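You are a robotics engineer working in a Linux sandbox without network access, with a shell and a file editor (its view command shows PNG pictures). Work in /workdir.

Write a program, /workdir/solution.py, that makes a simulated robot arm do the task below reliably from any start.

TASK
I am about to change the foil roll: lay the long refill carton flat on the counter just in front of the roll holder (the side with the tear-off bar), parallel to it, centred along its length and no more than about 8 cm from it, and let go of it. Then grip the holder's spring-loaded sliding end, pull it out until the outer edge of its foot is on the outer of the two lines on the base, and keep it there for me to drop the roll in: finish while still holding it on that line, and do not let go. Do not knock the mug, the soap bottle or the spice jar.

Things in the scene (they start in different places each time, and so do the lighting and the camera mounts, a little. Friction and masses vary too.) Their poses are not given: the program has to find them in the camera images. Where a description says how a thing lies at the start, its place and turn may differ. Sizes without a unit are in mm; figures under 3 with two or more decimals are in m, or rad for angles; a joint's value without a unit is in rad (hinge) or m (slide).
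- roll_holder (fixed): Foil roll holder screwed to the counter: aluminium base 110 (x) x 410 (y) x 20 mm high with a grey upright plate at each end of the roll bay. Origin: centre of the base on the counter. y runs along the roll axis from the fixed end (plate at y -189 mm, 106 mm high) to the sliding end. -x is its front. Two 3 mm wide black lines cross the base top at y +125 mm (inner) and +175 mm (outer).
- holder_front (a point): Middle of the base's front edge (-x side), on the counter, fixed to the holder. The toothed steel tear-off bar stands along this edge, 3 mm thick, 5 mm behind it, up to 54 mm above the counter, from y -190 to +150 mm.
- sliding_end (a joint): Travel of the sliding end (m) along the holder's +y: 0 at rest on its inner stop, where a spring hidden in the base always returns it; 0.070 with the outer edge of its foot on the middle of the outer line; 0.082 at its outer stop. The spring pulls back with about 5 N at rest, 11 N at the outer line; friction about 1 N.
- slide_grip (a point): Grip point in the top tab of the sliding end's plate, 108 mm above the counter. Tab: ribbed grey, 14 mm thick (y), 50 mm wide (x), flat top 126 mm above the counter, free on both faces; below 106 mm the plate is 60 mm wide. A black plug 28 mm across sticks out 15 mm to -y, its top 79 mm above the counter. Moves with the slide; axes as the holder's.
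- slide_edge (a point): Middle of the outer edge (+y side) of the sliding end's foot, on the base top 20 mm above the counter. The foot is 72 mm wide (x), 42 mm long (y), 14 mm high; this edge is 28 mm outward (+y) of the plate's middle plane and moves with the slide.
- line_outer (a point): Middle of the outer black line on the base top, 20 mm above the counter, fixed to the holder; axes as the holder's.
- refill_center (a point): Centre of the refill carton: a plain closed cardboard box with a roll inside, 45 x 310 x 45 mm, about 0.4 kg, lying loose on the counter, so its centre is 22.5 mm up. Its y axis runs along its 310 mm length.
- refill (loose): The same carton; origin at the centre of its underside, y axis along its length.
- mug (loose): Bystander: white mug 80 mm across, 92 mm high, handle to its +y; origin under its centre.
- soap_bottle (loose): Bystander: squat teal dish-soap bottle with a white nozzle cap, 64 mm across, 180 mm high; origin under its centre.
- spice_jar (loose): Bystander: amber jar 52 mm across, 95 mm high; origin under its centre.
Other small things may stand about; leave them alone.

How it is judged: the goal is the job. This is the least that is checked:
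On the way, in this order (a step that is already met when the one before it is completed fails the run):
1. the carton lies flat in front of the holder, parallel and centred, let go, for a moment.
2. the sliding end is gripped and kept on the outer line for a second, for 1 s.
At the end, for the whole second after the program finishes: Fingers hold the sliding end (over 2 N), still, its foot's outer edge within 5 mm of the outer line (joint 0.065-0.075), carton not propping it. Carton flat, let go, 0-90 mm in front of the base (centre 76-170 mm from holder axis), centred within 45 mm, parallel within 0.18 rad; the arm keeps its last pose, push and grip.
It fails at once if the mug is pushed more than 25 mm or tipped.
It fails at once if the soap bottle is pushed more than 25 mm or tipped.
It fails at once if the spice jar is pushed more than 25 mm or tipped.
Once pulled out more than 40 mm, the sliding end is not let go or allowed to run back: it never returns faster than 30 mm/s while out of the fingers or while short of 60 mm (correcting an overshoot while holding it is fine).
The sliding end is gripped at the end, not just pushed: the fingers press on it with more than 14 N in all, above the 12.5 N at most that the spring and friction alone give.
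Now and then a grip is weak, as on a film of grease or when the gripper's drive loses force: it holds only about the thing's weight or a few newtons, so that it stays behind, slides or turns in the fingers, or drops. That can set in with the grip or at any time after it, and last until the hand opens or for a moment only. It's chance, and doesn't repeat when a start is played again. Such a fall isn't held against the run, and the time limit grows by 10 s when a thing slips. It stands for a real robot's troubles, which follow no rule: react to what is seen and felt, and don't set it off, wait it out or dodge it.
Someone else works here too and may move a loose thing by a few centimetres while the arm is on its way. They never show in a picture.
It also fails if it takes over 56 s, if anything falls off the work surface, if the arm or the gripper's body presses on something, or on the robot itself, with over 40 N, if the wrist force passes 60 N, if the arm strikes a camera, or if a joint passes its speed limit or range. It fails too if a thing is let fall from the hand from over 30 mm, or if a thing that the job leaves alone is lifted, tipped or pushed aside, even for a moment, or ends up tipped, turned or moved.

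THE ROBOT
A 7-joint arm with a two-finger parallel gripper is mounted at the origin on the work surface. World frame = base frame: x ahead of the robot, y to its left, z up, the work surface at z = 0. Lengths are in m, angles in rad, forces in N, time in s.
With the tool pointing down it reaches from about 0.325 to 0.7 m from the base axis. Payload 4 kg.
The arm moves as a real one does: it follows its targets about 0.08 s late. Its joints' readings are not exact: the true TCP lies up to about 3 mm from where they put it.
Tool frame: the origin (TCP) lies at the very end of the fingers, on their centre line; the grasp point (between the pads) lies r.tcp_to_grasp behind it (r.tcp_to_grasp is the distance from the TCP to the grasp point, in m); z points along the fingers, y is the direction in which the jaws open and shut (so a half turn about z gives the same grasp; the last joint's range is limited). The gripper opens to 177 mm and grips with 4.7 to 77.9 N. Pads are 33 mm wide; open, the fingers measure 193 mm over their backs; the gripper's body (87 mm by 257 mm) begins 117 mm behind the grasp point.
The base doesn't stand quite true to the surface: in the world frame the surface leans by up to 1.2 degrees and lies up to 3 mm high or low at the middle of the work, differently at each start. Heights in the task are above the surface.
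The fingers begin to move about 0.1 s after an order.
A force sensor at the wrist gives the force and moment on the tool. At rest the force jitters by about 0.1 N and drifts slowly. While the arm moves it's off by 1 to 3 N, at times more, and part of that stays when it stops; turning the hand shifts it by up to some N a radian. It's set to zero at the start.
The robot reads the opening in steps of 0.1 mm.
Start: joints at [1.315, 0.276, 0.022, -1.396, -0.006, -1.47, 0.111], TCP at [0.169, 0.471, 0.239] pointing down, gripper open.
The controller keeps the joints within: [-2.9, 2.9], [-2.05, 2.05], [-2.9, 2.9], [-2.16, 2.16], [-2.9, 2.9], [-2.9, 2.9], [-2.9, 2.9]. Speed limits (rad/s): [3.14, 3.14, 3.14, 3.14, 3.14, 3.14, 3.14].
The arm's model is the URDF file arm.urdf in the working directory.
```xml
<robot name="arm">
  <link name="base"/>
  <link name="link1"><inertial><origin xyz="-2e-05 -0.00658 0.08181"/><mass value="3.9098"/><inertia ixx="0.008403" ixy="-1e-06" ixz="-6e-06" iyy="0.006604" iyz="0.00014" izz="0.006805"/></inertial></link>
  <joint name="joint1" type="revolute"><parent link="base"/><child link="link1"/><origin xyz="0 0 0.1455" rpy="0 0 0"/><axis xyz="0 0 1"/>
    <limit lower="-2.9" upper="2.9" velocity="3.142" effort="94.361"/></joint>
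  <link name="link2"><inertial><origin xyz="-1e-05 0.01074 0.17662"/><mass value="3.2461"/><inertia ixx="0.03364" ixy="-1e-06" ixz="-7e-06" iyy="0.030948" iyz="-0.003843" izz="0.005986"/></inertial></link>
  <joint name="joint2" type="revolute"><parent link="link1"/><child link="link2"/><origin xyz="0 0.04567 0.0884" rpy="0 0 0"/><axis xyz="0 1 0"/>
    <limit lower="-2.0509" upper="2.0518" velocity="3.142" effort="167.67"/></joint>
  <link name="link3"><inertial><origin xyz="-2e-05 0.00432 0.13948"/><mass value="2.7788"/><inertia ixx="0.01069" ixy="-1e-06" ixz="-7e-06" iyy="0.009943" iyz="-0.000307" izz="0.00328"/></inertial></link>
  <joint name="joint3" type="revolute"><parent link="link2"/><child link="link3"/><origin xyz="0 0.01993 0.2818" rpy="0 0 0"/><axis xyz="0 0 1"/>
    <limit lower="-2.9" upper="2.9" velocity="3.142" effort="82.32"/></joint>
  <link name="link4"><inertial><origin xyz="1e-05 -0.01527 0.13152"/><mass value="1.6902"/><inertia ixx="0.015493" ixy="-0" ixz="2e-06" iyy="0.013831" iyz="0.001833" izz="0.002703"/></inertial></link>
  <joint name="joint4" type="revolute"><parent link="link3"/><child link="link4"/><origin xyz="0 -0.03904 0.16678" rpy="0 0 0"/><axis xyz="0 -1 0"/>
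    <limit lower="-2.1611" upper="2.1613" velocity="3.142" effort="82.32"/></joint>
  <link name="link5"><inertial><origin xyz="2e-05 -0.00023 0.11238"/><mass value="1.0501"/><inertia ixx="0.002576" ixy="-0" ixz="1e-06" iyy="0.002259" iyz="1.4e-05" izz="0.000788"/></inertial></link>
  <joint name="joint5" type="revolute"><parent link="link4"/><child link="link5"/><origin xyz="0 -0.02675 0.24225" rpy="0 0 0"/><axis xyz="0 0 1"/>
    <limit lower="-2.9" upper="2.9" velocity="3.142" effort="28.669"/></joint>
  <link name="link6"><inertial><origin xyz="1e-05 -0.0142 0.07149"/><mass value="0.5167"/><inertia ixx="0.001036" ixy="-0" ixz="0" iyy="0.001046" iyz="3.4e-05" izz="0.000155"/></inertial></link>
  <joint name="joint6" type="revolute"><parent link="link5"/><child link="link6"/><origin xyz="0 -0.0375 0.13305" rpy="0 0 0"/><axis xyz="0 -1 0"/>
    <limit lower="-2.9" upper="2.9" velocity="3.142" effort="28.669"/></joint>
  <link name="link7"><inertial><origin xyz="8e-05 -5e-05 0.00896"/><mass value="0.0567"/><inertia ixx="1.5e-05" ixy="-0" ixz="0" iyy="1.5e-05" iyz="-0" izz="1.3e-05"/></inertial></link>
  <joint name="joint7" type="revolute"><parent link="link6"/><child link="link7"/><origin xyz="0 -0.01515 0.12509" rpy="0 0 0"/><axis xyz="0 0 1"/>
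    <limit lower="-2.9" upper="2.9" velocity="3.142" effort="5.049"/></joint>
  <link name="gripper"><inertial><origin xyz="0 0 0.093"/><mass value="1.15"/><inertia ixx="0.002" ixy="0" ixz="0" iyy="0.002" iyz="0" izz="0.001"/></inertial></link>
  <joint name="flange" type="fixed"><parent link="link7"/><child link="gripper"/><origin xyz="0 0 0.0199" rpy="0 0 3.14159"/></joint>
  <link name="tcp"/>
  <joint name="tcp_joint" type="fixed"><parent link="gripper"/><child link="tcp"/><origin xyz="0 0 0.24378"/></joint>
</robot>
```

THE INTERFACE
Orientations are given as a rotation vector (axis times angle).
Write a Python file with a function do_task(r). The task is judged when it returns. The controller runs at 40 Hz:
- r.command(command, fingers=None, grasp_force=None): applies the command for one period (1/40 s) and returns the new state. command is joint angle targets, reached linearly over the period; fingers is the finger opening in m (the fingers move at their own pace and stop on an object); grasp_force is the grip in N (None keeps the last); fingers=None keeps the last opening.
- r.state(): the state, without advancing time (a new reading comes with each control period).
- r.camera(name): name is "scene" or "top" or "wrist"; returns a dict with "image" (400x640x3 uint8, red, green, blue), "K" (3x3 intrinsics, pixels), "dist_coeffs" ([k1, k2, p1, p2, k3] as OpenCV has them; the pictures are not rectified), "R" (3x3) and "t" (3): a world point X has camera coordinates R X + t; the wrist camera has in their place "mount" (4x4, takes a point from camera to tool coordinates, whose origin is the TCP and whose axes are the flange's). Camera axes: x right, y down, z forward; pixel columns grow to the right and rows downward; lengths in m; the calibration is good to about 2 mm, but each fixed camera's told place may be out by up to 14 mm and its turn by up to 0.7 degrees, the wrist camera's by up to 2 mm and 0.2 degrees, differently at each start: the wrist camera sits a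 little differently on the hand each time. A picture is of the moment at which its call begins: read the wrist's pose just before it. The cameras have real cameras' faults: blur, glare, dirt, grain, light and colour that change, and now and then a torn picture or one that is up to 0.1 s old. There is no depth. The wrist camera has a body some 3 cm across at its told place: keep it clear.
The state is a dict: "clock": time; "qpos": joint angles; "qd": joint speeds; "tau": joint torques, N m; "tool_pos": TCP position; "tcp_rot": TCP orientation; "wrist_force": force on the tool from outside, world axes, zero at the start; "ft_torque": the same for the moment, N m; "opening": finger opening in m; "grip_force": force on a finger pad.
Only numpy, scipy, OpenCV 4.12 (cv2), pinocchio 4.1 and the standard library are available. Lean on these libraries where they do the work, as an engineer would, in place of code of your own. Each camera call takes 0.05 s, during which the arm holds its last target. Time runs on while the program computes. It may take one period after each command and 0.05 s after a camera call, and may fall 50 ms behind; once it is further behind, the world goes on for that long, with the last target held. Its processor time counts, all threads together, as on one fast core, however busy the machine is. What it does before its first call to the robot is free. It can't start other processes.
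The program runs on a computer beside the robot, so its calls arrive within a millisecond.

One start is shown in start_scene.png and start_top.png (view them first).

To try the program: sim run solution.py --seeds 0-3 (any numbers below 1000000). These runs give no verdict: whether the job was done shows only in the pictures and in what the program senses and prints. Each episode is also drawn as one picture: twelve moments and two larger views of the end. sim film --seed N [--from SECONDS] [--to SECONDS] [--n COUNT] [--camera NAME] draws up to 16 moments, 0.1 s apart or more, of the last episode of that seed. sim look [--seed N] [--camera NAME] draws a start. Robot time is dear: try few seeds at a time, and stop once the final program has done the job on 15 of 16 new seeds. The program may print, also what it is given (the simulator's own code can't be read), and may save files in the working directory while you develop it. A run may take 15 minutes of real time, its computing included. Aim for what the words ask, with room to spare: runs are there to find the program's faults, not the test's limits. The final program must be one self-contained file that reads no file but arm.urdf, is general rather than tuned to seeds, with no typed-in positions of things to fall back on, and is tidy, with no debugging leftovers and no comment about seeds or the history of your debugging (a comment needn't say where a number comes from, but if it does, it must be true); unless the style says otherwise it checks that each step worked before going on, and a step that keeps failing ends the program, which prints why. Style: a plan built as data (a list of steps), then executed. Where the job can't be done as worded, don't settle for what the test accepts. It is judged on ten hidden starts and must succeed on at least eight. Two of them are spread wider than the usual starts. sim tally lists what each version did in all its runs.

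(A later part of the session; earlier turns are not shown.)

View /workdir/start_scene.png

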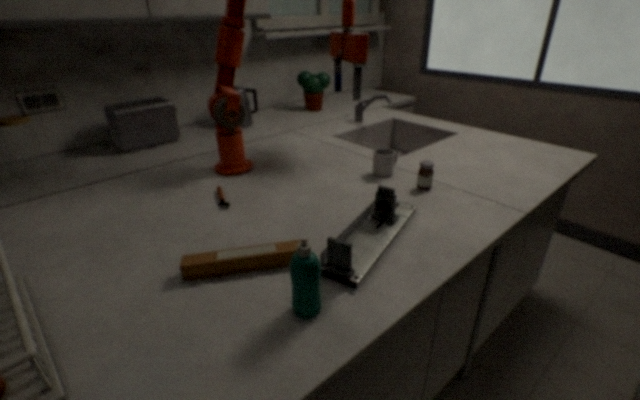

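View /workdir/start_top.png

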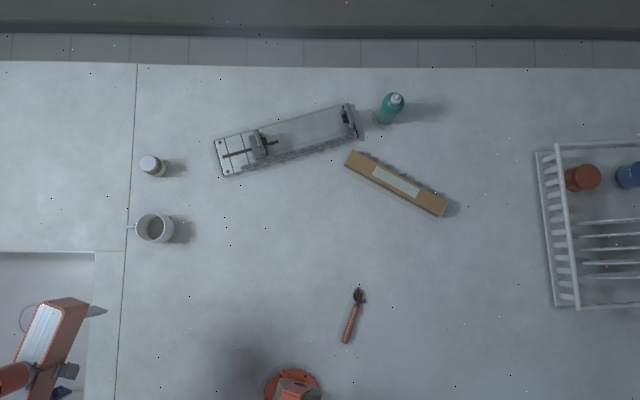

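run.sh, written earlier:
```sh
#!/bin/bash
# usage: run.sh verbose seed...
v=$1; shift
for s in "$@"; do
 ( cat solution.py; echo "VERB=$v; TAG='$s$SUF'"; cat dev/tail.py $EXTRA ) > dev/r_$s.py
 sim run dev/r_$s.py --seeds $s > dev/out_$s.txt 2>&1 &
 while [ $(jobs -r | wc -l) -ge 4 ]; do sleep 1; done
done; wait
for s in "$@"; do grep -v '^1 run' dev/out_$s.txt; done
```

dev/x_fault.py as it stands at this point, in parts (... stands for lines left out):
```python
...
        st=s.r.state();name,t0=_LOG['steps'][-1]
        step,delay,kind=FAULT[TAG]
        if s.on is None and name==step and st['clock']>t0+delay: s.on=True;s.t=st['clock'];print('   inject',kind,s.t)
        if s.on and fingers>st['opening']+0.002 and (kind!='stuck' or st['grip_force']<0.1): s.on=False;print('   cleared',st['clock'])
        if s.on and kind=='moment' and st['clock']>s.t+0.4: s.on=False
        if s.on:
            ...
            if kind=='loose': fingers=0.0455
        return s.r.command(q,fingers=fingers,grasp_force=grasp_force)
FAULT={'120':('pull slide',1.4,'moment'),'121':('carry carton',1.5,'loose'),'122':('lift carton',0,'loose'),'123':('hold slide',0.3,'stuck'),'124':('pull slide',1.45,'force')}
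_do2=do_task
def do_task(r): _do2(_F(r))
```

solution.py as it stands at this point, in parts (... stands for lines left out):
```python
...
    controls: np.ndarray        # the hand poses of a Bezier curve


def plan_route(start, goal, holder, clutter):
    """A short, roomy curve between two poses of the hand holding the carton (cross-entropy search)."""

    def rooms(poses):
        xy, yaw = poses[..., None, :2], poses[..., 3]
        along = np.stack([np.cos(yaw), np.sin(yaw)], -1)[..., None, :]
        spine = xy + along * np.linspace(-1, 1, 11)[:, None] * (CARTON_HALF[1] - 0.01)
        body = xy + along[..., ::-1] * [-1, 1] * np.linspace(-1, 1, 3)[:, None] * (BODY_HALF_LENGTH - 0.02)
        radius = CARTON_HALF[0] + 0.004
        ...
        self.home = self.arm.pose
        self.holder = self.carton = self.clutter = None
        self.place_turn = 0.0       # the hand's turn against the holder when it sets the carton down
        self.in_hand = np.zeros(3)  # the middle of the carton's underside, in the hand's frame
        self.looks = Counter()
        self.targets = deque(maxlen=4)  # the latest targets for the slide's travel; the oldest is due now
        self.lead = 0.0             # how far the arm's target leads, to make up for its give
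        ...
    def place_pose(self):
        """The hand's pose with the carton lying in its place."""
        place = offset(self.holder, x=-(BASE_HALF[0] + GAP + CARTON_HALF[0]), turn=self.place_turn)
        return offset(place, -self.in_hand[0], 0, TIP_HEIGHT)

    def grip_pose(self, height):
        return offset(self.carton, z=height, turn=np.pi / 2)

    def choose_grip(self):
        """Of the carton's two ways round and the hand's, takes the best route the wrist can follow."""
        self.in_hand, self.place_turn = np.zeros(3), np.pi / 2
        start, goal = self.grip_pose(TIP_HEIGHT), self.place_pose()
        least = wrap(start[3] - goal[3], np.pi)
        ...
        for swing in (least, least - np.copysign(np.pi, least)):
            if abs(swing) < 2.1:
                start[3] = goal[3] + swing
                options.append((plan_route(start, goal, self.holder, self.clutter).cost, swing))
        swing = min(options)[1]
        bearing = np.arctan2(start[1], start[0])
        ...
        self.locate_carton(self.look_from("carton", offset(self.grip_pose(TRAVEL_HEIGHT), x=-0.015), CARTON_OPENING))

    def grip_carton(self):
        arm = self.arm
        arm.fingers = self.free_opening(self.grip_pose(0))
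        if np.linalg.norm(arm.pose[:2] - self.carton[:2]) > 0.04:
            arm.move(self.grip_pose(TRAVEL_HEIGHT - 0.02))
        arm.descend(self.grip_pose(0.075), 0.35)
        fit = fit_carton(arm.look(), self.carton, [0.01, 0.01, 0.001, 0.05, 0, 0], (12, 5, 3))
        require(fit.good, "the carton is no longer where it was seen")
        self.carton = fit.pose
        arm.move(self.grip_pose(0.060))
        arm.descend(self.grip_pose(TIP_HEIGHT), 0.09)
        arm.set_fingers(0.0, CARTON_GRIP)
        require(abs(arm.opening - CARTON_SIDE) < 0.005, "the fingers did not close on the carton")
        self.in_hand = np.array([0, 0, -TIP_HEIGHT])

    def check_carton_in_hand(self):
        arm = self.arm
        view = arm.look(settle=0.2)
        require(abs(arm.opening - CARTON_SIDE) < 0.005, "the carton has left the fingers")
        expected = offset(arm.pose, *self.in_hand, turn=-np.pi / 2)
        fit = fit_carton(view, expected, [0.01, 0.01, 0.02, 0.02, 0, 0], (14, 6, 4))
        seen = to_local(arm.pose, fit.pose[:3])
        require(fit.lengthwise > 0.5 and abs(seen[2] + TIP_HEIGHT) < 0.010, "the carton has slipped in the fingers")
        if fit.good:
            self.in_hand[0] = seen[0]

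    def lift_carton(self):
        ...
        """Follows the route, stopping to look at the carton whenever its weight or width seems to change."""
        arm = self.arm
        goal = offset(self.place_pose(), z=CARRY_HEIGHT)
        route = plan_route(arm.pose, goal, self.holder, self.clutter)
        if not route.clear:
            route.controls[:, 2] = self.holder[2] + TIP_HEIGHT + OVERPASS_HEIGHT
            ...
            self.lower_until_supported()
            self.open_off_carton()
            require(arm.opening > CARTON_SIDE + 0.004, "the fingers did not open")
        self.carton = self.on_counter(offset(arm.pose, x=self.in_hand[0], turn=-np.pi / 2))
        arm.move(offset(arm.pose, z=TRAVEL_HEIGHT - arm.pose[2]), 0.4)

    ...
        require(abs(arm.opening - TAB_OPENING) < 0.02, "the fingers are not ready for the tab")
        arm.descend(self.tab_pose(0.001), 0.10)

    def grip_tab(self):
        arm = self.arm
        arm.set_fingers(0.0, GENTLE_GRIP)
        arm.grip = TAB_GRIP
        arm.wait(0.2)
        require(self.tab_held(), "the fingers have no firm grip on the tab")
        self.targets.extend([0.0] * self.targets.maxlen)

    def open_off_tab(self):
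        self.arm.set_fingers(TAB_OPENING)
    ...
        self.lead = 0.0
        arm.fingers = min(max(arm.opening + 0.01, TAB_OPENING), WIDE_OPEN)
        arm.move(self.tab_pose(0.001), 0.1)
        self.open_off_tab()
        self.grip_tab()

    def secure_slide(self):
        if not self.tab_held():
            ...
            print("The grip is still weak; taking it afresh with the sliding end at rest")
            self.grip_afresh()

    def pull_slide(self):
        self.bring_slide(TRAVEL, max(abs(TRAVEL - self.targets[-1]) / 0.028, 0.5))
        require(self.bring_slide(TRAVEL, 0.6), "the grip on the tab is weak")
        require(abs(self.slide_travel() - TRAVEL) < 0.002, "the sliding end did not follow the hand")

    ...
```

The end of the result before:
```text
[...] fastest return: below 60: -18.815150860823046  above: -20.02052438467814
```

```bash
cd /workdir; python3 - <<'E'
s=open('solution.py').read()
def rep(a,b):
    global s
    assert s.count(a)==1,a
    s=s.replace(a,b)
rep('''    def grip_tab(self):
        arm = self.arm
        arm.set_fingers(0.0, GENTLE_GRIP)
        arm.grip = TAB_GRIP
        arm.wait(0.2)
        require(self.tab_held(), "the fingers have no firm grip on the tab")
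        self.targets.extend([0.0] * self.targets.maxlen)
''','''    def close_on_tab(self):
        arm = self.arm
        arm.set_fingers(0.0, GENTLE_GRIP)
        arm.grip = TAB_GRIP
        arm.wait(0.2)
        self.targets.extend([0.0] * self.targets.maxlen)

    def grip_tab(self):
        self.close_on_tab()
        require(self.tab_held(), "the fingers have no firm grip on the tab")
''')
rep("        self.open_off_tab()\n        self.grip_tab()\n","        self.open_off_tab()\n        self.close_on_tab()\n")
rep("    def pull_slide(self):\n","    def pull_slide(self):\n        require(self.tab_held(), \"the grip on the tab is weak\")\n")
# off-centre grip
rep("        self.in_hand = np.zeros(3)  # the middle of the carton's underside, in the hand's frame\n","        self.overhang = 0.0         # where the carton's middle is along the hand's x\n")
rep("offset(place, -self.in_hand[0], 0, TIP_HEIGHT)","offset(place, x=-self.overhang, z=TIP_HEIGHT)")
rep("return offset(self.carton, z=height, turn=np.pi / 2)","return offset(self.carton, y=-self.overhang, z=height, turn=np.pi / 2)")
rep("self.in_hand, self.place_turn = np.zeros(3), np.pi / 2","self.overhang, self.place_turn = 0.0, np.pi / 2")
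rep("plan_route(start, goal, self.holder, self.clutter)","plan_route(start, goal, 0.0, self.holder, self.clutter)")
rep("plan_route(arm.pose, goal, self.holder","plan_route(arm.pose, goal, self.overhang, self.holder")
rep("def plan_route(start, goal, holder, clutter):","def plan_route(start, goal, overhang, holder, clutter):")
rep("spine = xy + along * np.linspace(-1, 1, 11)[:, None] * (CARTON_HALF[1] - 0.01)","spine = xy + along * (overhang + np.linspace(-1, 1, 11)[:, None] * (CARTON_HALF[1] - 0.01))")
rep("        self.in_hand = np.array([0, 0, -TIP_HEIGHT])\n","")
rep("offset(arm.pose, *self.in_hand, turn","offset(arm.pose, x=self.overhang, z=-TIP_HEIGHT, turn")
rep("self.in_hand[0] = seen[0]","self.overhang = seen[0]")
rep("x=self.in_hand[0], turn","x=self.overhang, turn")
rep('''        arm = self.arm
        arm.fingers = self.free_opening(self.grip_pose(0))
        if np.linalg.norm(arm.pose[:2] - self.carton[:2]) > 0.04:
''','''        """Grips the carton at its middle, or as near to that as leaves the fingers room by the holder."""
        arm = self.arm
        self.overhang = max(sorted(np.linspace(-0.08, 0.08, 9), key=abs),
                            key=lambda x: min(self.free_opening(offset(self.carton, y=-x, turn=np.pi / 2)), 0.062))
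        arm.fingers = self.free_opening(self.grip_pose(0))
        if np.linalg.norm(arm.pose[:2] - self.grip_pose(0)[:2]) > 0.04:
''')
rep('''        arm.move(self.grip_pose(0.060))
        arm.descend(self.grip_pose(TIP_HEIGHT), 0.09)
''','''        arm.move(self.grip_pose(CARTON_SIDE + 0.008))
        arm.descend(self.grip_pose(CARTON_SIDE - 0.010), 0.035)
        arm.descend(self.grip_pose(TIP_HEIGHT), 0.06)
''')
open('solution.py','w').write(s)
t=open('dev/x_fault.py').read()
t=t.replace("fingers>st['opening']+0.002","fingers>min(st['opening']+0.002,0.176)")
t=t.replace("_do2=do_task","""FAULT.update({k:('none',0,'') for k in ('27','58','28')})
if TAG=='58':
    _p2=plan_route
    def plan_route(*a): return _p2(*a)._replace(clear=False)
if TAG=='27':   # as if the carton had been moved after the last look: a finger lands on it
    _gp=Job.grip_pose;_n=[0]
    def _g(self,h):
        if h==CARTON_SIDE+0.008: _n[0]+=1
        return offset(_gp(self,h),y=0.032) if _n[0]==1 and 0<h<0.06 else _gp(self,h)
    Job.grip_pose=_g
if TAG=='28':   # force an off-centre grip
    _fo=Job.free_opening
    Job.free_opening=lambda self,hand: _fo(self,hand) if to_local(self.carton,hand[:3])[1]>0.07 or self.arm.opening<0.05 else 0.055
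_do2=do_task""")
open('dev/x_fault.py','w').write(t)
E
EXTRA=dev/x_fault.py dev/run.sh 0 123 27 58; EXTRA=dev/x_fault.py dev/run.sh 1 28
```

```text
seed 123: ran (38.68 s, 0.43 s of it while the program computed)
  peaks (forces smoothed over 0.04 s; joint_speed as a share of its limit): {'wrist_N': 17.8, 'joint_speed': 0.66}; upsets: ['refill was moved 18 mm at 3.7 s']
  printed:
    Carton: 45 mm in front, -1 mm off centre, 0.000 rad off parallel
    Foot: +0.5 mm from the middle of the outer line
       inject stuck 22.9583
    24.1 s: 'hold slide' failed: the grip on the tab is weak
    The grip is still weak; taking it afresh with the sliding end at rest
       cleared 29.9833
    Foot: -0.0 mm from the middle of the outer line
    Done after 37.4 s: the sliding end is held on the outer line
seed 123 drawn, picture: /workdir/pics/film_38_123.png
seed 27: ran (31.5 s, 0.45 s of it while the program computed)
  peaks (forces smoothed over 0.04 s; joint_speed as a share of its limit): {'wrist_N': 12.48, 'joint_speed': 0.66}; upsets: ['refill was moved 32 mm at 3.7 s']
  printed:
    7.1 s: 'grip carton' failed: the fingers met something on the way down
    Carton: 41 mm in front, -3 mm off centre, 0.005 rad off parallel
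    Foot: -1.4 mm from the middle of the outer line
    27.4 s: 'sight line' failed: the foot is not on the line yet
    Foot: -0.1 mm from the middle of the outer line
    Done after 30.2 s: the sliding end is held on the outer line
seed 27 drawn, picture: /workdir/pics/film_39_27.png
seed 58: ran (30.79 s, 0.44 s of it while the program computed)
  peaks (forces smoothed over 0.04 s; joint_speed as a share of its limit): {'wrist_N': 14.86, 'joint_speed': 0.66}; upsets: ['refill was moved 17 mm at 3.3 s']
  printed:
    Carton: 44 mm in front, 1 mm off centre, 0.005 rad off parallel
    Foot: +1.2 mm from the middle of the outer line
    26.7 s: 'sight line' failed: the foot is not on the line yet
    Foot: +0.7 mm from the middle of the outer line
    Done after 29.5 s: the sliding end is held on the outer line
seed 58 drawn, picture: /workdir/pics/film_40_58.png
seed 28: ran (27.62 s, 0.55 s of it while the program computed)
  peaks (forces smoothed over 0.04 s; joint_speed as a share of its limit): {'wrist_N': 15.6, 'joint_speed': 0.66}
  printed:
      [0.0] survey
      [0.4] measure holder
        fit H [ 0.5698  0.1627  0.0053 -0.2698  0.0104 -0.0093] d [-0.2 -2.3  5.3  9.5] [1. 1.]
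      [2.2] find carton
        fit C [ 0.3387 -0.3355 -0.0023 -1.4272  0.0104 -0.0093] d [-2.2 -1.2 -0.3  3.9] [0.98 0.93]
      [4.4] grip carton
        fit C [ 0.3359 -0.3371 -0.0009 -1.4307  0.0104 -0.0093] d [-2.7 -1.6  1.5 -3.4] [0.85 1.  ]
      [8.7] lift carton
        fit C [ 0.3357 -0.3364  0.0245 -1.43    0.0104 -0.0093] d [-0.1  1.   1.4  0.7] [0.83 0.93]
      [9.6] carry carton
        fit C [ 0.3879 -0.1114  0.0241  0.0315  0.0104 -0.0093] d [ 0.4 -0.8 -1.4  5.2] [0.89 1.  ]
        fit C [ 0.4548  0.1926  0.0253 -0.27    0.0104 -0.0093] d [-1.3 -0.3 -3.2 -0.2] [0.72 1.  ]
      [14.6] set down carton
      [16.9] check carton
        fit C [ 0.4562  0.1991  0.0002 -0.2633  0.0104 -0.0093] d [ 0.1  2.7 -4.4 15.9] [0.92 1.  ]
    Carton: 42 mm in front, 5 mm off centre, 0.006 rad off parallel
      [18.7] reach tab
        fit H [ 0.5702  0.1615  0.0051 -0.2702  0.0107 -0.0093] d [ 0.5 -1.2 -0.2 -0.4] [1. 1.]
      [21.0] grip tab
      [21.6] pull slide
      [24.7] sight line
        fit H [ 0.571   0.1609  0.0051 -0.2706  0.0109 -0.0093] d [ 0.8 -0.6  0.  -0.5] [1. 1.]
    Foot: +0.4 mm from the middle of the outer line
      [24.8] hold slide
    Done after 26.3 s: the sliding end is held on the outer line
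seed 28 drawn, picture: /workdir/pics/film_41_28.png
```

View /workdir/pics/film_41_28.png

```bash
cd /workdir; sed -n '1,70p;330,900p' solution.py; python3 -m pyflakes solution.py 2>&1 | head; awk 'length>120' solution.py
```

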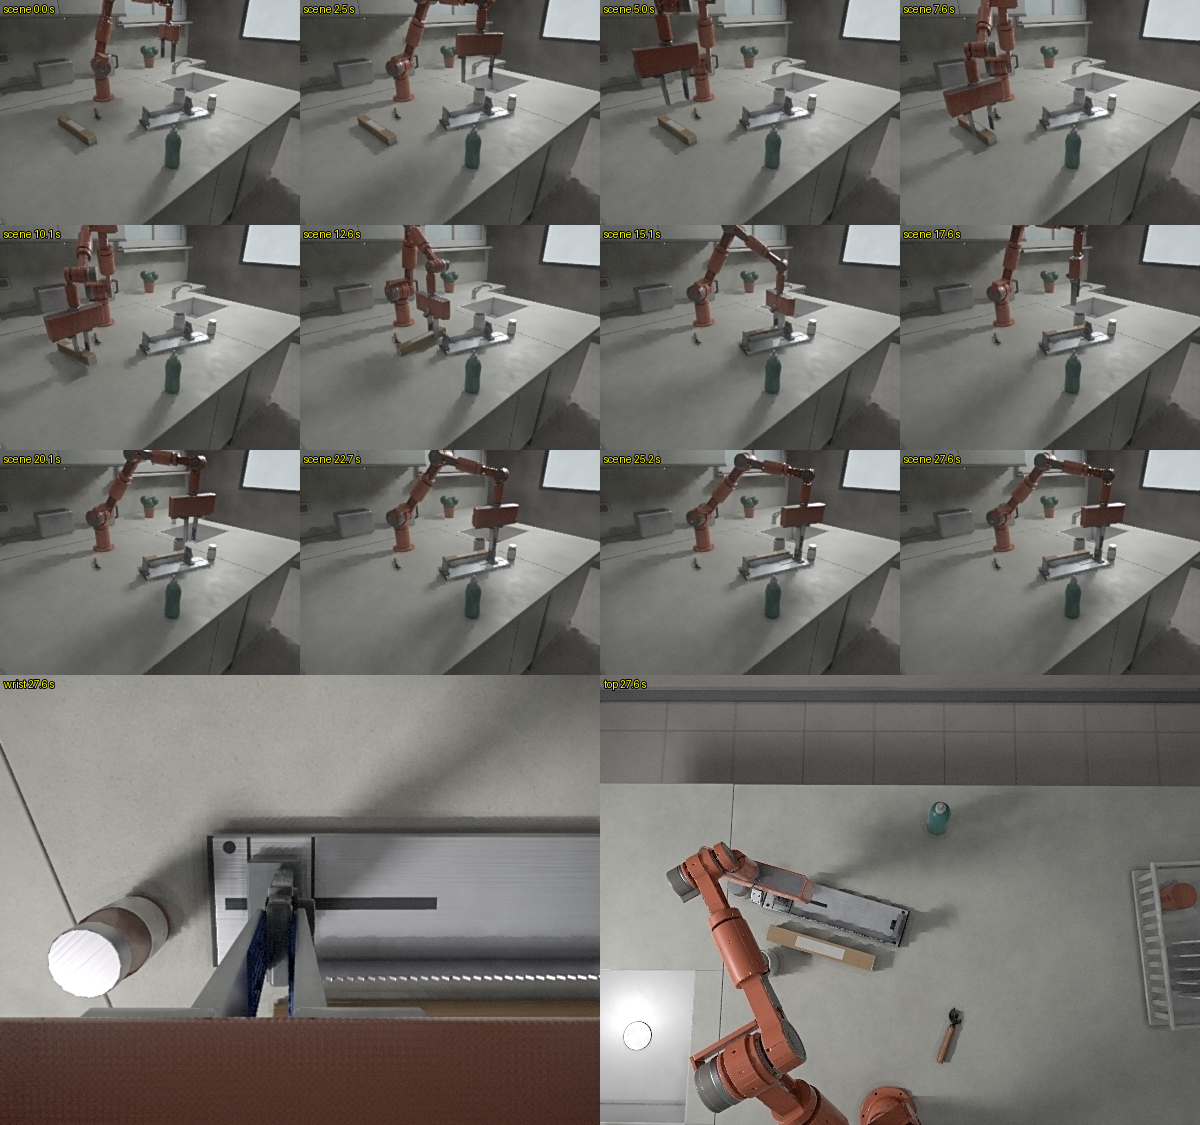

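```text
"""Lay the refill carton in front of the foil roll holder, then hold the sliding end on the outer line.

The top camera finds things roughly, the wrist camera measures them, and the job
itself is the list PLAN at the end of the file, run by do_task.

A pose is (x, y, z, yaw, tilt_x, tilt_y) in the world: a turn about z, then the
small tilt of the counter. The hand's pose has the fingers pointing down and the
jaws along its y. Units are m, rad, N and s.
"""
from collections import Counter, deque
from typing import Callable, NamedTuple, Optional

import cv2
import numpy as np
import pinocchio as pin
from scipy.interpolate import CubicSpline
from scipy.ndimage import gaussian_filter1d, map_coordinates
from scipy.optimize import least_squares, lsq_linear

cv2.setNumThreads(1)

# Robot
DT = 1 / 40
JOINT_LIMITS = np.array([2.9, 2.05, 2.9, 2.16, 2.9, 2.9, 2.9]) - 0.04
JOINT_SPEED, ACCELERATION, TURN_ACCELERATION = 2.1, 1.4, 7.0
NEAREST_REACH, FARTHEST_VIEWPOINT = 0.325, 0.68
WORK_AREA = (0.5, 0.0), np.array([0.44, 0.72])      # centre and half size of the counter that is searched
WIDE_OPEN = 0.177
FINGER_THICKNESS, FINGER_WIDTH = 0.008, 0.033
BODY_HALF_LENGTH, BODY_HALF_WIDTH = 0.129, 0.044
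WRIST_CLEAR_ROWS = 310          # the gripper's body fills the wrist picture below this row
EDGE_CONTRAST = 0.035           # least change of log brightness or colour per pixel at an edge
TRAVEL_HEIGHT = 0.22            # fingertips above the tallest bystander

# Holder, in its own frame
BASE_HALF = np.array([0.055, 0.2075])
BASE_TOP = 0.020
INNER_LINE, OUTER_LINE = 0.125, 0.175
TRAVEL = 0.070
FOOT_TOP, FOOT_REACH = 0.034, 0.028
TAB_REST = OUTER_LINE - TRAVEL - FOOT_REACH
TAB_THICKNESS = 0.014
SLOT_HALF_WIDTH, SLOT_ENDS = 0.005, (0.025, 0.195)
CAP_EDGE = 0.2025
SCREWS = [(x, y) for x in (-0.045, 0.045) for y in (-0.190, 0.190)]
SCREW_RADIUS = 0.005

# Carton
CARTON_HALF = np.array([0.0225, 0.155])
CARTON_SIDE = 0.045
LABEL_HALF = np.array([0.015, 0.071])

# How the job is done
GAP = 0.040                     # between the carton and the holder's base
CARTON_OPENING, TAB_OPENING = 0.085, 0.045
TIP_HEIGHT = 0.010              # fingertips above the carton's underside
CARRY_HEIGHT = 0.024            # low, so that a carton that slips has not far to fall
OVERPASS_HEIGHT = 0.145         # over the holder, when there is no way round
TAB_TIP_HEIGHT = 0.104          # fingertips just below the tab, and above the mug and the jar
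RETURN_SPEED = 0.022            # the fastest the sliding end is guided back
CLOSING, OPENING = -0.005, 0.003    # finger orders, from the present opening, that move the jaws slowly
CARTON_GRIP, TAB_GRIP, GENTLE_GRIP = 45.0, 35.0, 10.0


class StepFailed(Exception):
    """A step did not have the effect it should have."""


def require(condition, complaint):
    if not condition:
def spot_carton(top_view):
    carton, score = search_carton(top_view, *WORK_AREA, 0.005)
    require(score > 0.55, "the top camera does not show the carton")
    return carton


def carton_edges(view, pose):
    """The carton's outline as this camera sees it, and its label's if that side is up."""
    eye = to_local(pose, view.camera.translation)
    label = view.project(to_world(pose, edge((0, -0.05), (0, 0.05), (0, 0), CARTON_SIDE)[:, :3]))
    label = label[view.sees(label)]
    label_up = len(label) > 0 and np.median(view.sample(view.brown, label)) < 0.25
    edges = []
    for outward in np.array([[1, 0], [-1, 0], [0, 1], [0, -1]]):
        along = outward[::-1]
        z = 0.0 if eye[:2] @ outward > CARTON_HALF @ np.abs(outward) else CARTON_SIDE
        outlines = [(CARTON_HALF, -outward, z)]
        if label_up:
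            outlines.append((LABEL_HALF, outward, CARTON_SIDE))
        for half, normal, height in outlines:
            middle, span = outward * half, along * (half - 0.004)
            edges.append(edge(middle - span, middle + span, normal, height, 0.008 if outward[0] else 0.002))
    return np.vstack(edges)


def fit_carton(view, guess, spread, reaches):
    brown = np.clip(view.brown, -0.1, 1.0)
    return fit_pose(view, brown, carton_edges(view, guess), guess, spread, reaches)


# ---------------------------------------------------------------- obstacles and routes

def holder_distance(holder, xy):
    outside = np.abs(turned(xy - holder[:2], -holder[3])) - BASE_HALF
    return np.linalg.norm(np.maximum(outside, 0), axis=-1) + np.minimum(outside.max(-1), 0)


class Clutter:
    """Whatever else the top camera shows on the counter, as a map of distances."""

    def __init__(self, view, holder, carton):
        self.chart = chart = Chart(view, *WORK_AREA, BASE_TOP, 0.004)
        self.shift = np.zeros(2)    # the top camera's error, known once the wrist camera has seen the holder
        dark, brown, teal = (cv2.medianBlur(chart.of(c), 3) for c in (view.dark, view.brown, view.teal))
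        relief = cv2.morphologyEx(cv2.GaussianBlur(dark, (0, 0), 0.7), cv2.MORPH_GRADIENT, np.ones((3, 3), np.uint8))
        things = ((relief > 0.22) | (np.abs(brown) > 0.3) | (teal > 0.25)).astype(np.uint8) * chart.seen
        for pose, half in ((holder, BASE_HALF + 0.03), (carton, CARTON_HALF + 0.03)):
            fill(things, chart.index(turned(centred_rectangle(half), pose[3]) + pose[:2]), 0)
        _, labels, stats, _ = cv2.connectedComponentsWithStats(things)
        self.things = (things > 0) & (stats[labels, cv2.CC_STAT_AREA] * chart.cell ** 2 > 1.5e-4)
        self.to_things = self.distances(self.things)
        self.to_bottle = self.distances(self.things & (cv2.medianBlur(teal, 5) > 0.25))

    def distances(self, mask):
        return cv2.distanceTransform((~mask).astype(np.uint8), cv2.DIST_L2, 5).clip(0, 1e3) * self.chart.cell

    def lookup(self, distances, xy):
        index = self.chart.index(xy - self.shift)
        return map_coordinates(distances, [index[..., 0], index[..., 1]], order=0, mode="nearest")


def bezier(controls, s):
    s = np.asarray(s)[..., None]
    return np.concatenate([(1 - s) ** 3, 3 * s * (1 - s) ** 2, 3 * s * s * (1 - s), s ** 3], -1) @ controls


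class Route(NamedTuple):
    cost: float
    clear: bool                 # the carton can follow it just above the counter
    controls: np.ndarray        # the hand poses of a Bezier curve


def plan_route(start, goal, overhang, holder, clutter):
    """A short, roomy curve between two poses of the hand holding the carton (cross-entropy search)."""

    def rooms(poses):
        xy, yaw = poses[..., None, :2], poses[..., 3]
        along = np.stack([np.cos(yaw), np.sin(yaw)], -1)[..., None, :]
        spine = xy + along * (overhang + np.linspace(-1, 1, 11)[:, None] * (CARTON_HALF[1] - 0.01))
        body = xy + along[..., ::-1] * [-1, 1] * np.linspace(-1, 1, 3)[:, None] * (BODY_HALF_LENGTH - 0.02)
        radius = CARTON_HALF[0] + 0.004
        return np.stack([holder_distance(holder, spine).min(-1) - radius,
                         clutter.lookup(clutter.to_things, spine).min(-1) - radius,
                         clutter.lookup(clutter.to_bottle, body).min(-1) - BODY_HALF_WIDTH,
                         np.linalg.norm(poses[..., :2], axis=-1) - NEAREST_REACH], -1)

    wanted = np.array([0.035, 0.06, 0.05, 0.05])
    at_ends = np.minimum(rooms(np.array([start, goal])).min(0), wanted)
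    random = np.random.default_rng(0)
    metres = np.array([1, 1, CARTON_HALF[1]])       # what x, y and yaw move the carton's ends by
    distance = np.linalg.norm((goal - start)[[0, 1, 3]] * metres)
    mean, scatter = np.zeros((2, 3)), min(0.4 * distance, 0.13) / metres
    best = mean
    for _ in range(6):
        bends = np.concatenate([[best], mean + scatter * random.standard_normal((119, 2, 3))])
        controls = np.tile(np.linspace(start, goal, 4), (len(bends), 1, 1))
        controls[:, 1:3, [0, 1, 3]] += bends
        poses = bezier(controls, np.linspace(0, 1, 28))
        room = rooms(poses)
        strides = np.linalg.norm(np.diff(poses[..., [0, 1, 3]] * metres, axis=1), axis=-1)
        crowding = (np.maximum(1 - room / wanted, 0) ** 2) @ [8, 4, 8, 4]
        squeeze = (np.maximum(at_ends - room.min(1), 0) ** 2) @ [3000, 1000, 1000, 1000]
        cost = (strides * (1 + crowding[:, 1:])).sum(1) + squeeze + ((bends * metres) ** 2).sum((1, 2))
        order = np.argsort(cost)
        best, mean, scatter = bends[order[0]], bends[order[:12]].mean(0), 1.2 * bends[order[:12]].std(0)
    clear = (room[order[0], :, :2].min(0) > np.minimum(at_ends[:2] - 0.005, [0.010, 0.020])).all()
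    return Route(cost[order[0]], clear, controls[order[0]])


# ---------------------------------------------------------------- the arm

class Kinematics:
    def __init__(self):
        self.model = pin.buildModelFromUrdf("arm.urdf")
        self.data = self.model.createData()
        self.tcp = self.model.getFrameId("tcp")

    def solve(self, pose, q):
        """Joints for a hand pose, near q, with the elbow drawn upright as far as the limits allow."""
        target = rotation(pose) * [1, -1, -1]
        elbow = None
        for _ in range(12):
            jacobian = pin.computeFrameJacobian(self.model, self.data, q, self.tcp, pin.LOCAL_WORLD_ALIGNED)
            tcp = pin.updateFramePlacement(self.model, self.data, self.tcp)
            error = np.r_[pose[:3] - tcp.translation, pin.log3(target @ tcp.rotation.T)]
            if np.abs(error).max() < 5e-5:
                return q
            if elbow is None:
                elbow = q[2] * np.exp(-np.linalg.norm(error[:3]) / 0.2)
            matrix = np.vstack([jacobian, 0.002 * np.eye(7)[2], 0.001 * np.eye(7)])
            wanted = np.r_[error, 0.002 * (elbow - q[2]), np.zeros(7)]
            step = np.linalg.lstsq(matrix, wanted, rcond=None)[0]
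            if (np.abs(q + step) > JOINT_LIMITS).any():
                step = lsq_linear(matrix, wanted, (-JOINT_LIMITS - q, JOINT_LIMITS - q), method="bvls").x
            q = q + step / max(1.0, np.abs(step).max() / 0.3)
        require(np.abs(error).max() < 1e-3, f"the arm cannot reach {np.round(pose[:4], 3)}")
        return q


class Arm:
    """Smooth, guarded hand motions, the fingers, and pictures taken at rest."""

    def __init__(self, robot):
        self.kinematics = Kinematics()
        self.robot = robot
        self.state = robot.state()
        self.q = np.array(self.state["qpos"])
        axes = pin.exp3(np.asarray(self.state["tcp_rot"]))
        self.pose = np.r_[self.state["tool_pos"], np.arctan2(axes[1, 0], axes[0, 0]), 0, 0]
        self.fingers, self.grip = WIDE_OPEN, CARTON_GRIP
        self.forces = deque([np.zeros(3)], maxlen=12)
        self.openings = deque([self.opening] * 3, maxlen=3)
        self.progress = 0.0         # how far along its path the last motion came

    @property
    def opening(self):
        return self.state["opening"]

    def opening_in(self, seconds):
        """The opening to expect if the fingers go on as they are moving."""
        rate = (self.openings[-1] - self.openings[0]) / (2 * DT)
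        return np.clip(self.opening + seconds * rate * (abs(rate) > 0.008), 0, WIDE_OPEN)

    def force(self, samples=3):
        return np.mean(list(self.forces)[-samples:], axis=0)

    def tick(self):
        self.state = self.robot.command(self.q, fingers=self.fingers, grasp_force=self.grip)
        self.forces.append(np.array(self.state["wrist_force"]))
        self.openings.append(self.opening)

    def wait(self, seconds):
        for _ in range(round(seconds / DT)):
            self.tick()

    def step_to(self, pose):
        self.q, self.pose = self.kinematics.solve(pose, self.q), pose
        self.tick()

    def follow(self, path, speed, stop=None, braking=0.0):
        """Moves along path(0..1) at no more than a speed; returns False if stop() cut the motion short."""
        times = np.linspace(0, 1, 41)
        poses = np.array([path(smooth(t)) for t in times])
        joints = [self.q]
        for pose in poses[1:]:
            joints.append(self.kinematics.solve(pose, joints[-1]))
        joints, poses = CubicSpline(times, joints), CubicSpline(times, poses)
        duration = max(np.linalg.norm(poses(times, 1)[:, :3], axis=1).max() / speed,
                       np.sqrt(np.linalg.norm(poses(times, 2)[:, :3], axis=1).max() / ACCELERATION),
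                       np.sqrt(np.abs(poses(times, 2)[:, 3]).max() / TURN_ACCELERATION),
                       np.abs(joints(times, 1)).max() / JOINT_SPEED, 0.2)
        t, pace, stopped = 0.0, 1.0, False
        while t < 1 and pace > 0:
            t = min(t + pace * DT / duration, 1.0)
            self.q, self.pose, self.progress = joints(t), poses(t), smooth(t)
            self.tick()
            stopped = stopped or bool(stop and stop())
            if stopped:
                pace -= DT / max(braking, DT)
        return not stopped

    def move(self, goal, speed=0.65, stop=None):
        start = self.pose
        return self.follow(lambda s: start + s * (goal - start), speed, stop)

    def contact(self, limit):
        """A test for a force that differs from the present one by more than the limit."""
        before = self.force()
        return lambda: np.linalg.norm(self.force(2) - before) > limit

    def travel(self, goal, opening):
        """Moves to a pose near the travel height, first rising straight up if the hand is low."""
        if self.pose[2] < TRAVEL_HEIGHT - 0.02:
            self.move(np.r_[self.pose[:2], TRAVEL_HEIGHT, self.pose[3:]])
        self.fingers = opening
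        self.move(goal)

    def descend(self, goal, speed):
        """A move down that backs off and fails if the hand meets something."""
        if not self.move(goal, speed, self.contact(7.0)):
            self.step_to(np.r_[self.pose[:2], self.state["tool_pos"][2] + 0.002, self.pose[3:]])
            self.move(offset(self.pose, z=0.02))
            raise StepFailed("the fingers met something on the way down")

    def set_fingers(self, opening, grip=None):
        """Orders the fingers and waits until they have stopped."""
        self.fingers, self.grip = opening, grip or self.grip
        history = deque(maxlen=4)
        self.wait(0.15)
        for _ in range(round(3 / DT)):
            self.tick()
            history.append(self.opening)
            if len(history) == 4 and np.ptp(history) < 3e-4:
                break

    def look(self, camera="wrist", settle=0.25):
        self.wait(settle)
        return View([self.robot.camera(camera) for _ in range(3)], self.robot.state())


# ---------------------------------------------------------------- the job

class Job:
    """What is known of the scene, and the steps. Each step checks its own result."""

    def __init__(self, robot):
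        self.arm = Arm(robot)
        self.home = self.arm.pose
        self.holder = self.carton = self.clutter = None
        self.place_turn = 0.0       # the hand's turn against the holder when it sets the carton down
        self.overhang = 0.0         # where the carton's middle is along the hand's x
        self.looks = Counter()
< truncated lines 323-339 >

    # -- finding things

    def survey(self):
        view = self.arm.look("top", settle=0)
        self.holder, score = search_holder(view, *WORK_AREA, np.radians(np.arange(-90, 90, 3)), 0.003)
        require(score > 0.35, "the top camera does not show the holder")
        self.carton = spot_carton(view)
        self.clutter = Clutter(view, self.holder, self.carton)

    def measure_holder(self):
        view = self.look_from("holder", offset(self.holder, -0.04, 0.01, TRAVEL_HEIGHT), WIDE_OPEN)
        yaws = self.holder[3] + np.radians(np.arange(-5, 5.1, 1))
        guess, _ = search_holder(view, self.holder, 0.29, yaws, 0.002)
        fit = fit_holder(view, guess, [0.02, 0.02, 0.008, 0.05, 0.02, 0.02], (4, 2.5, 2))
        require(fit.good, "the wrist camera does not show the holder's marks")
        self.clutter.shift = fit.pose[:2] - self.holder[:2]
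        self.holder = fit.pose
        self.carton[:2] += self.clutter.shift
        self.carton = self.on_counter(self.carton)

    def locate_carton(self, view):
        guess, score = search_carton(view, self.carton, 0.30, 0.004)
        require(score > 0.5, "the wrist camera does not show the carton")
        guess[3] = self.carton[3] + wrap(guess[3] - self.carton[3], np.pi)
        self.carton = self.on_counter(guess)
        fit = fit_carton(view, self.carton, [0.02, 0.02, 0.0015, 0.1, 0, 0], (9, 4, 2.5))
        require(fit.good, "the carton's outline does not fit the picture")
        self.carton = fit.pose

    def survey_carton(self):
        """Moves the arm out of the top camera's way and looks for the carton afresh."""
        self.arm.travel(self.home, WIDE_OPEN)
        self.carton = spot_carton(self.arm.look("top"))
        self.carton[:2] += self.clutter.shift
        self.carton = self.on_counter(self.carton)

    # -- the carton

    def place_pose(self):
        """The hand's pose with the carton lying in its place."""
        place = offset(self.holder, x=-(BASE_HALF[0] + GAP + CARTON_HALF[0]), turn=self.place_turn)
        return offset(place, x=-self.overhang, z=TIP_HEIGHT)

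    def grip_pose(self, height):
        return offset(self.carton, y=-self.overhang, z=height, turn=np.pi / 2)

    def choose_grip(self):
        """Of the carton's two ways round and the hand's, takes the best route the wrist can follow."""
        self.overhang, self.place_turn = 0.0, np.pi / 2
        start, goal = self.grip_pose(TIP_HEIGHT), self.place_pose()
        least = wrap(start[3] - goal[3], np.pi)
        options = []
        for swing in (least, least - np.copysign(np.pi, least)):
            if abs(swing) < 2.1:
                start[3] = goal[3] + swing
                options.append((plan_route(start, goal, 0.0, self.holder, self.clutter).cost, swing))
        swing = min(options)[1]
        bearing = np.arctan2(start[1], start[0])
        self.place_turn = min((-np.pi / 2, np.pi / 2), key=lambda t: abs(self.holder[3] + t + swing - bearing))
        self.carton[3] = self.holder[3] + self.place_turn + swing - np.pi / 2

    def free_opening(self, hand):
        """The widest opening, within reason, that keeps the fingers off the holder."""
        for opening in np.arange(CARTON_OPENING, CARTON_SIDE + 0.009, -0.002):
            backs = [[x, side * (opening / 2 + FINGER_THICKNESS), 0]
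                     for x in np.linspace(-0.5, 0.5, 5) * FINGER_WIDTH for side in (-1, 1)]
            spare = (opening - CARTON_SIDE) / 2
            if holder_distance(self.holder, to_world(hand, backs)[:, :2]).min() > 0.8 * spare:
                break
        return opening

    def find_carton(self):
        self.choose_grip()
        self.locate_carton(self.look_from("carton", offset(self.grip_pose(TRAVEL_HEIGHT), x=-0.015), CARTON_OPENING))

    def grip_carton(self):
        """Grips the carton at its middle, or as near to that as leaves the fingers room by the holder."""
        arm = self.arm
        self.overhang = max(sorted(np.linspace(-0.08, 0.08, 9), key=abs),
                            key=lambda x: min(self.free_opening(offset(self.carton, y=-x, turn=np.pi / 2)), 0.062))
        arm.fingers = self.free_opening(self.grip_pose(0))
        if np.linalg.norm(arm.pose[:2] - self.grip_pose(0)[:2]) > 0.04:
            arm.move(self.grip_pose(TRAVEL_HEIGHT - 0.02))
        arm.descend(self.grip_pose(0.075), 0.35)
        fit = fit_carton(arm.look(), self.carton, [0.01, 0.01, 0.001, 0.05, 0, 0], (12, 5, 3))
        require(fit.good, "the carton is no longer where it was seen")
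        self.carton = fit.pose
        arm.move(self.grip_pose(CARTON_SIDE + 0.008))
        arm.descend(self.grip_pose(CARTON_SIDE - 0.010), 0.035)
        arm.descend(self.grip_pose(TIP_HEIGHT), 0.06)
        arm.set_fingers(0.0, CARTON_GRIP)
        require(abs(arm.opening - CARTON_SIDE) < 0.005, "the fingers did not close on the carton")

    def check_carton_in_hand(self):
        arm = self.arm
        view = arm.look(settle=0.2)
        require(abs(arm.opening - CARTON_SIDE) < 0.005, "the carton has left the fingers")
        expected = offset(arm.pose, x=self.overhang, z=-TIP_HEIGHT, turn=-np.pi / 2)
        fit = fit_carton(view, expected, [0.01, 0.01, 0.02, 0.02, 0, 0], (14, 6, 4))
        seen = to_local(arm.pose, fit.pose[:3])
        require(fit.lengthwise > 0.5 and abs(seen[2] + TIP_HEIGHT) < 0.010, "the carton has slipped in the fingers")
        if fit.good:
            self.overhang = seen[0]

    def lift_carton(self):
        self.arm.move(offset(self.arm.pose, z=CARRY_HEIGHT), 0.08)
        self.check_carton_in_hand()

    def carry_carton(self):
        """Follows the route, stopping to look at the carton whenever its weight or width seems to change."""
        arm = self.arm
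        goal = offset(self.place_pose(), z=CARRY_HEIGHT)
        route = plan_route(arm.pose, goal, self.overhang, self.holder, self.clutter)
        if not route.clear:
            route.controls[:, 2] = self.holder[2] + TIP_HEIGHT + OVERPASS_HEIGHT
            arm.move(route.controls[0], 0.25)
            self.check_carton_in_hand()
        first_load, done = arm.force(6), 0.0
        while done < 1:
            opening, load = arm.opening, arm.force(6)
            require(np.linalg.norm(load - first_load) < 10, "the carton has met something on the way")

            def disturbed():
                return (abs(arm.opening - opening) > 0.002 or arm.force(12)[2] - load[2] > 2.5
                        or np.linalg.norm(arm.force(3) - load) > 8)

            arm.follow(lambda s: bezier(route.controls, done + s * (1 - done)), 0.3, disturbed, braking=0.2)
            done = 1 - (1 - done) * (1 - arm.progress)
            self.check_carton_in_hand()
        if not route.clear:
            arm.descend(goal, 0.2)

    def lower_until_supported(self):
        """Lowers the hand until it feels support or the fingertips are almost down, and takes the pressure off."""
        arm = self.arm
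        load = arm.force(6)[2]
        while (height := to_local(self.holder, arm.pose[:3])[2]) > 0.003:
            arm.step_to(offset(arm.pose, z=-DT * np.clip(3 * (height - TIP_HEIGHT), 0.015, 0.05)))
            if arm.force(1)[2] - load > 6:
                break
        arm.wait(0.1)
        for _ in range(10):
            if arm.force(1)[2] - load < 6:
                break
            arm.step_to(offset(arm.pose, z=0.0005))

    def open_off_carton(self):
        self.arm.set_fingers(self.free_opening(self.arm.pose), GENTLE_GRIP)

    def set_down_carton(self):
        """Lowers the carton where it is, lets go and rises clear of it."""
        arm = self.arm
        if arm.opening > CARTON_SIDE - 0.01:
            self.lower_until_supported()
            self.open_off_carton()
            require(arm.opening > CARTON_SIDE + 0.004, "the fingers did not open")
        self.carton = self.on_counter(offset(arm.pose, x=self.overhang, turn=-np.pi / 2))
        arm.move(offset(arm.pose, z=TRAVEL_HEIGHT - arm.pose[2]), 0.4)

    def check_carton_placed(self):
        self.locate_carton(self.look_from("place", offset(self.holder, -0.12, 0.01, TRAVEL_HEIGHT), WIDE_OPEN))
        x, y, _ = to_local(self.holder, self.carton[:3])
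        gap, skew = -x - BASE_HALF[0] - CARTON_HALF[0], wrap(self.carton[3] - self.holder[3], np.pi)
        print(f"Carton: {gap * 1e3:.0f} mm in front, {y * 1e3:.0f} mm off centre, {skew:.3f} rad off parallel")
        require(0.010 < gap < 0.072 and abs(y) < 0.025 and abs(skew) < 0.08, "the carton is not in its place")

    # -- the sliding end
    # The jaws close across the tab's thickness, so the inner pad bears the spring whatever the friction.

    def tab_pose(self, travel=0.0, height=TAB_TIP_HEIGHT):
        return offset(self.holder, 0, TAB_REST + travel, height)

    def slide_travel(self):
        """The sliding end's travel, from where the inner pad is."""
        hand = to_local(self.holder, self.arm.state["tool_pos"])[1] - TAB_REST
        return hand - (self.arm.opening - TAB_THICKNESS) / 2 + self.sighted_error

    def steer_slide(self, target, jaws):
        """One period of keeping the inner pad at a travel, also if the spring forces weak jaws apart.

        The arm yields sideways, so its target has to lead. The jaws are ordered only a little from
        where they are, so that they cannot snap, and the hand never goes back fast.
        """
        arm = self.arm
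        shut = jaws < 0 and arm.opening < TAB_THICKNESS + 0.002
        arm.fingers = 0.0 if shut else min(arm.opening + jaws, WIDE_OPEN)
        self.targets.append(target)
        spread = (max(arm.opening_in(0.06), arm.opening, TAB_THICKNESS) - TAB_THICKNESS) / 2
        wanted = target + spread + self.lead
        least = to_local(self.holder, arm.pose[:3])[1] - TAB_REST - RETURN_SPEED * DT
        error = self.targets[0] - self.slide_travel()
        if abs(error) > 0.0004 and wanted > least:
            self.lead = np.clip(self.lead + 3.5 * DT * error, -0.005, 0.03)
        arm.step_to(self.tab_pose(max(wanted, least)))
        require(np.linalg.norm(arm.force()) < 40, "the sliding end is jammed")

    def bring_slide(self, goal, seconds, jaws=CLOSING):
        """Steers the sliding end smoothly to a travel; returns whether the grip was firm throughout."""
        start, firm, count = self.targets[-1], True, int(np.ceil(seconds / DT))
        for i in range(1, count + 1):
            self.steer_slide(start + smooth(i / count) * (goal - start), jaws)
            firm = firm and self.tab_held()
        return firm

    def tab_held(self):
        return abs(self.arm.opening - TAB_THICKNESS) < 0.002 and self.arm.state["grip_force"] > 0.5 * TAB_GRIP

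    def reach_tab(self):
        arm = self.arm
        arm.fingers = TAB_OPENING
        arm.move(self.tab_pose(height=0.160))
        fit = fit_holder(arm.look(), self.holder, [0.01, 0.01, 0.002, 0.005, 0.003, 0.003], (6, 3, 2))
        require(fit.good, "the wrist camera does not show the holder's marks")
        self.holder = fit.pose
        require(abs(arm.opening - TAB_OPENING) < 0.02, "the fingers are not ready for the tab")
        arm.descend(self.tab_pose(0.001), 0.10)

    def close_on_tab(self):
        arm = self.arm
        arm.set_fingers(0.0, GENTLE_GRIP)
        arm.grip = TAB_GRIP
        arm.wait(0.2)
        self.targets.extend([0.0] * self.targets.maxlen)

    def grip_tab(self):
        self.close_on_tab()
        require(self.tab_held(), "the fingers have no firm grip on the tab")

    def open_off_tab(self):
        self.arm.set_fingers(TAB_OPENING)

    def renew_grip(self):
        """Eases the jaws apart and closes them again, the inner pad holding the sliding end all the while."""
        target = self.targets[-1]
        self.bring_slide(target, 0.7, OPENING)
        before = np.inf
        while self.arm.opening < before - 0.001:
            before = self.arm.opening
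            self.bring_slide(target, 0.45)

    def grip_afresh(self):
        """Guides the sliding end slowly back on to its stop, where it can be let go and gripped anew."""
        arm = self.arm
        for target in np.arange(self.targets[-1], -0.006, -0.8 * RETURN_SPEED * DT):
            self.steer_slide(target, jaws=0.0)
        self.lead = 0.0
        arm.fingers = min(max(arm.opening + 0.01, TAB_OPENING), WIDE_OPEN)
        arm.move(self.tab_pose(0.001), 0.1)
        self.open_off_tab()
        self.close_on_tab()

    def secure_slide(self):
        if not self.tab_held():
            self.renew_grip()
        if not self.tab_held():
            print("The grip is still weak; taking it afresh with the sliding end at rest")
            self.grip_afresh()

    def pull_slide(self):
        require(self.tab_held(), "the grip on the tab is weak")
        self.bring_slide(TRAVEL, max(abs(TRAVEL - self.targets[-1]) / 0.028, 0.5))
        require(self.bring_slide(TRAVEL, 0.6), "the grip on the tab is weak")
        require(abs(self.slide_travel() - TRAVEL) < 0.002, "the sliding end did not follow the hand")

    def sight_line(self):
        """Compares the foot's edge with the line in the wrist camera, and corrects the travel by that."""
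        view = self.arm.look(settle=0)
        fit = fit_holder(view, self.holder, [0.005, 0.005, 0.001, 0.003, 0.002, 0.002], (6, 3, 2), TRAVEL)
        require(fit.good, "the wrist camera does not show the holder's marks")
        by_hand = to_local(fit.pose, self.arm.state["tool_pos"])[1] - TAB_REST - TRAVEL
        beyond = foot_beyond_line(view, fit.pose)
        if beyond is None or abs(beyond - by_hand) > 0.004:
            print("The foot's edge is not clear in the picture; going by the hand's place against the lines")
            beyond = by_hand
        print(f"Foot: {beyond * 1e3:+.1f} mm from the middle of the outer line")
        self.sighted_error += TRAVEL + beyond - self.slide_travel()
        require(abs(beyond) < 0.0012, "the foot is not on the line yet")

    def hold_slide(self):
        require(self.bring_slide(TRAVEL, 1.5), "the grip on the tab is weak")
        require(abs(self.slide_travel() - TRAVEL) < 0.002, "the sliding end has left the line")


class Step(NamedTuple):
    name: str
    action: Callable
    tries: int
    resume: str                         # the step to go back to after a failure
    recover: Optional[Callable] = None  # what to do first


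PLAN = [
    Step("survey", Job.survey, 3, "survey"),
    Step("measure holder", Job.measure_holder, 3, "measure holder"),
    Step("find carton", Job.find_carton, 3, "find carton", Job.survey_carton),
    Step("grip carton", Job.grip_carton, 4, "find carton", Job.open_off_carton),
    Step("lift carton", Job.lift_carton, 4, "find carton", Job.set_down_carton),
    Step("carry carton", Job.carry_carton, 4, "find carton", Job.set_down_carton),
    Step("set down carton", Job.set_down_carton, 2, "set down carton"),
    Step("check carton", Job.check_carton_placed, 3, "find carton"),
    Step("reach tab", Job.reach_tab, 3, "reach tab"),
```

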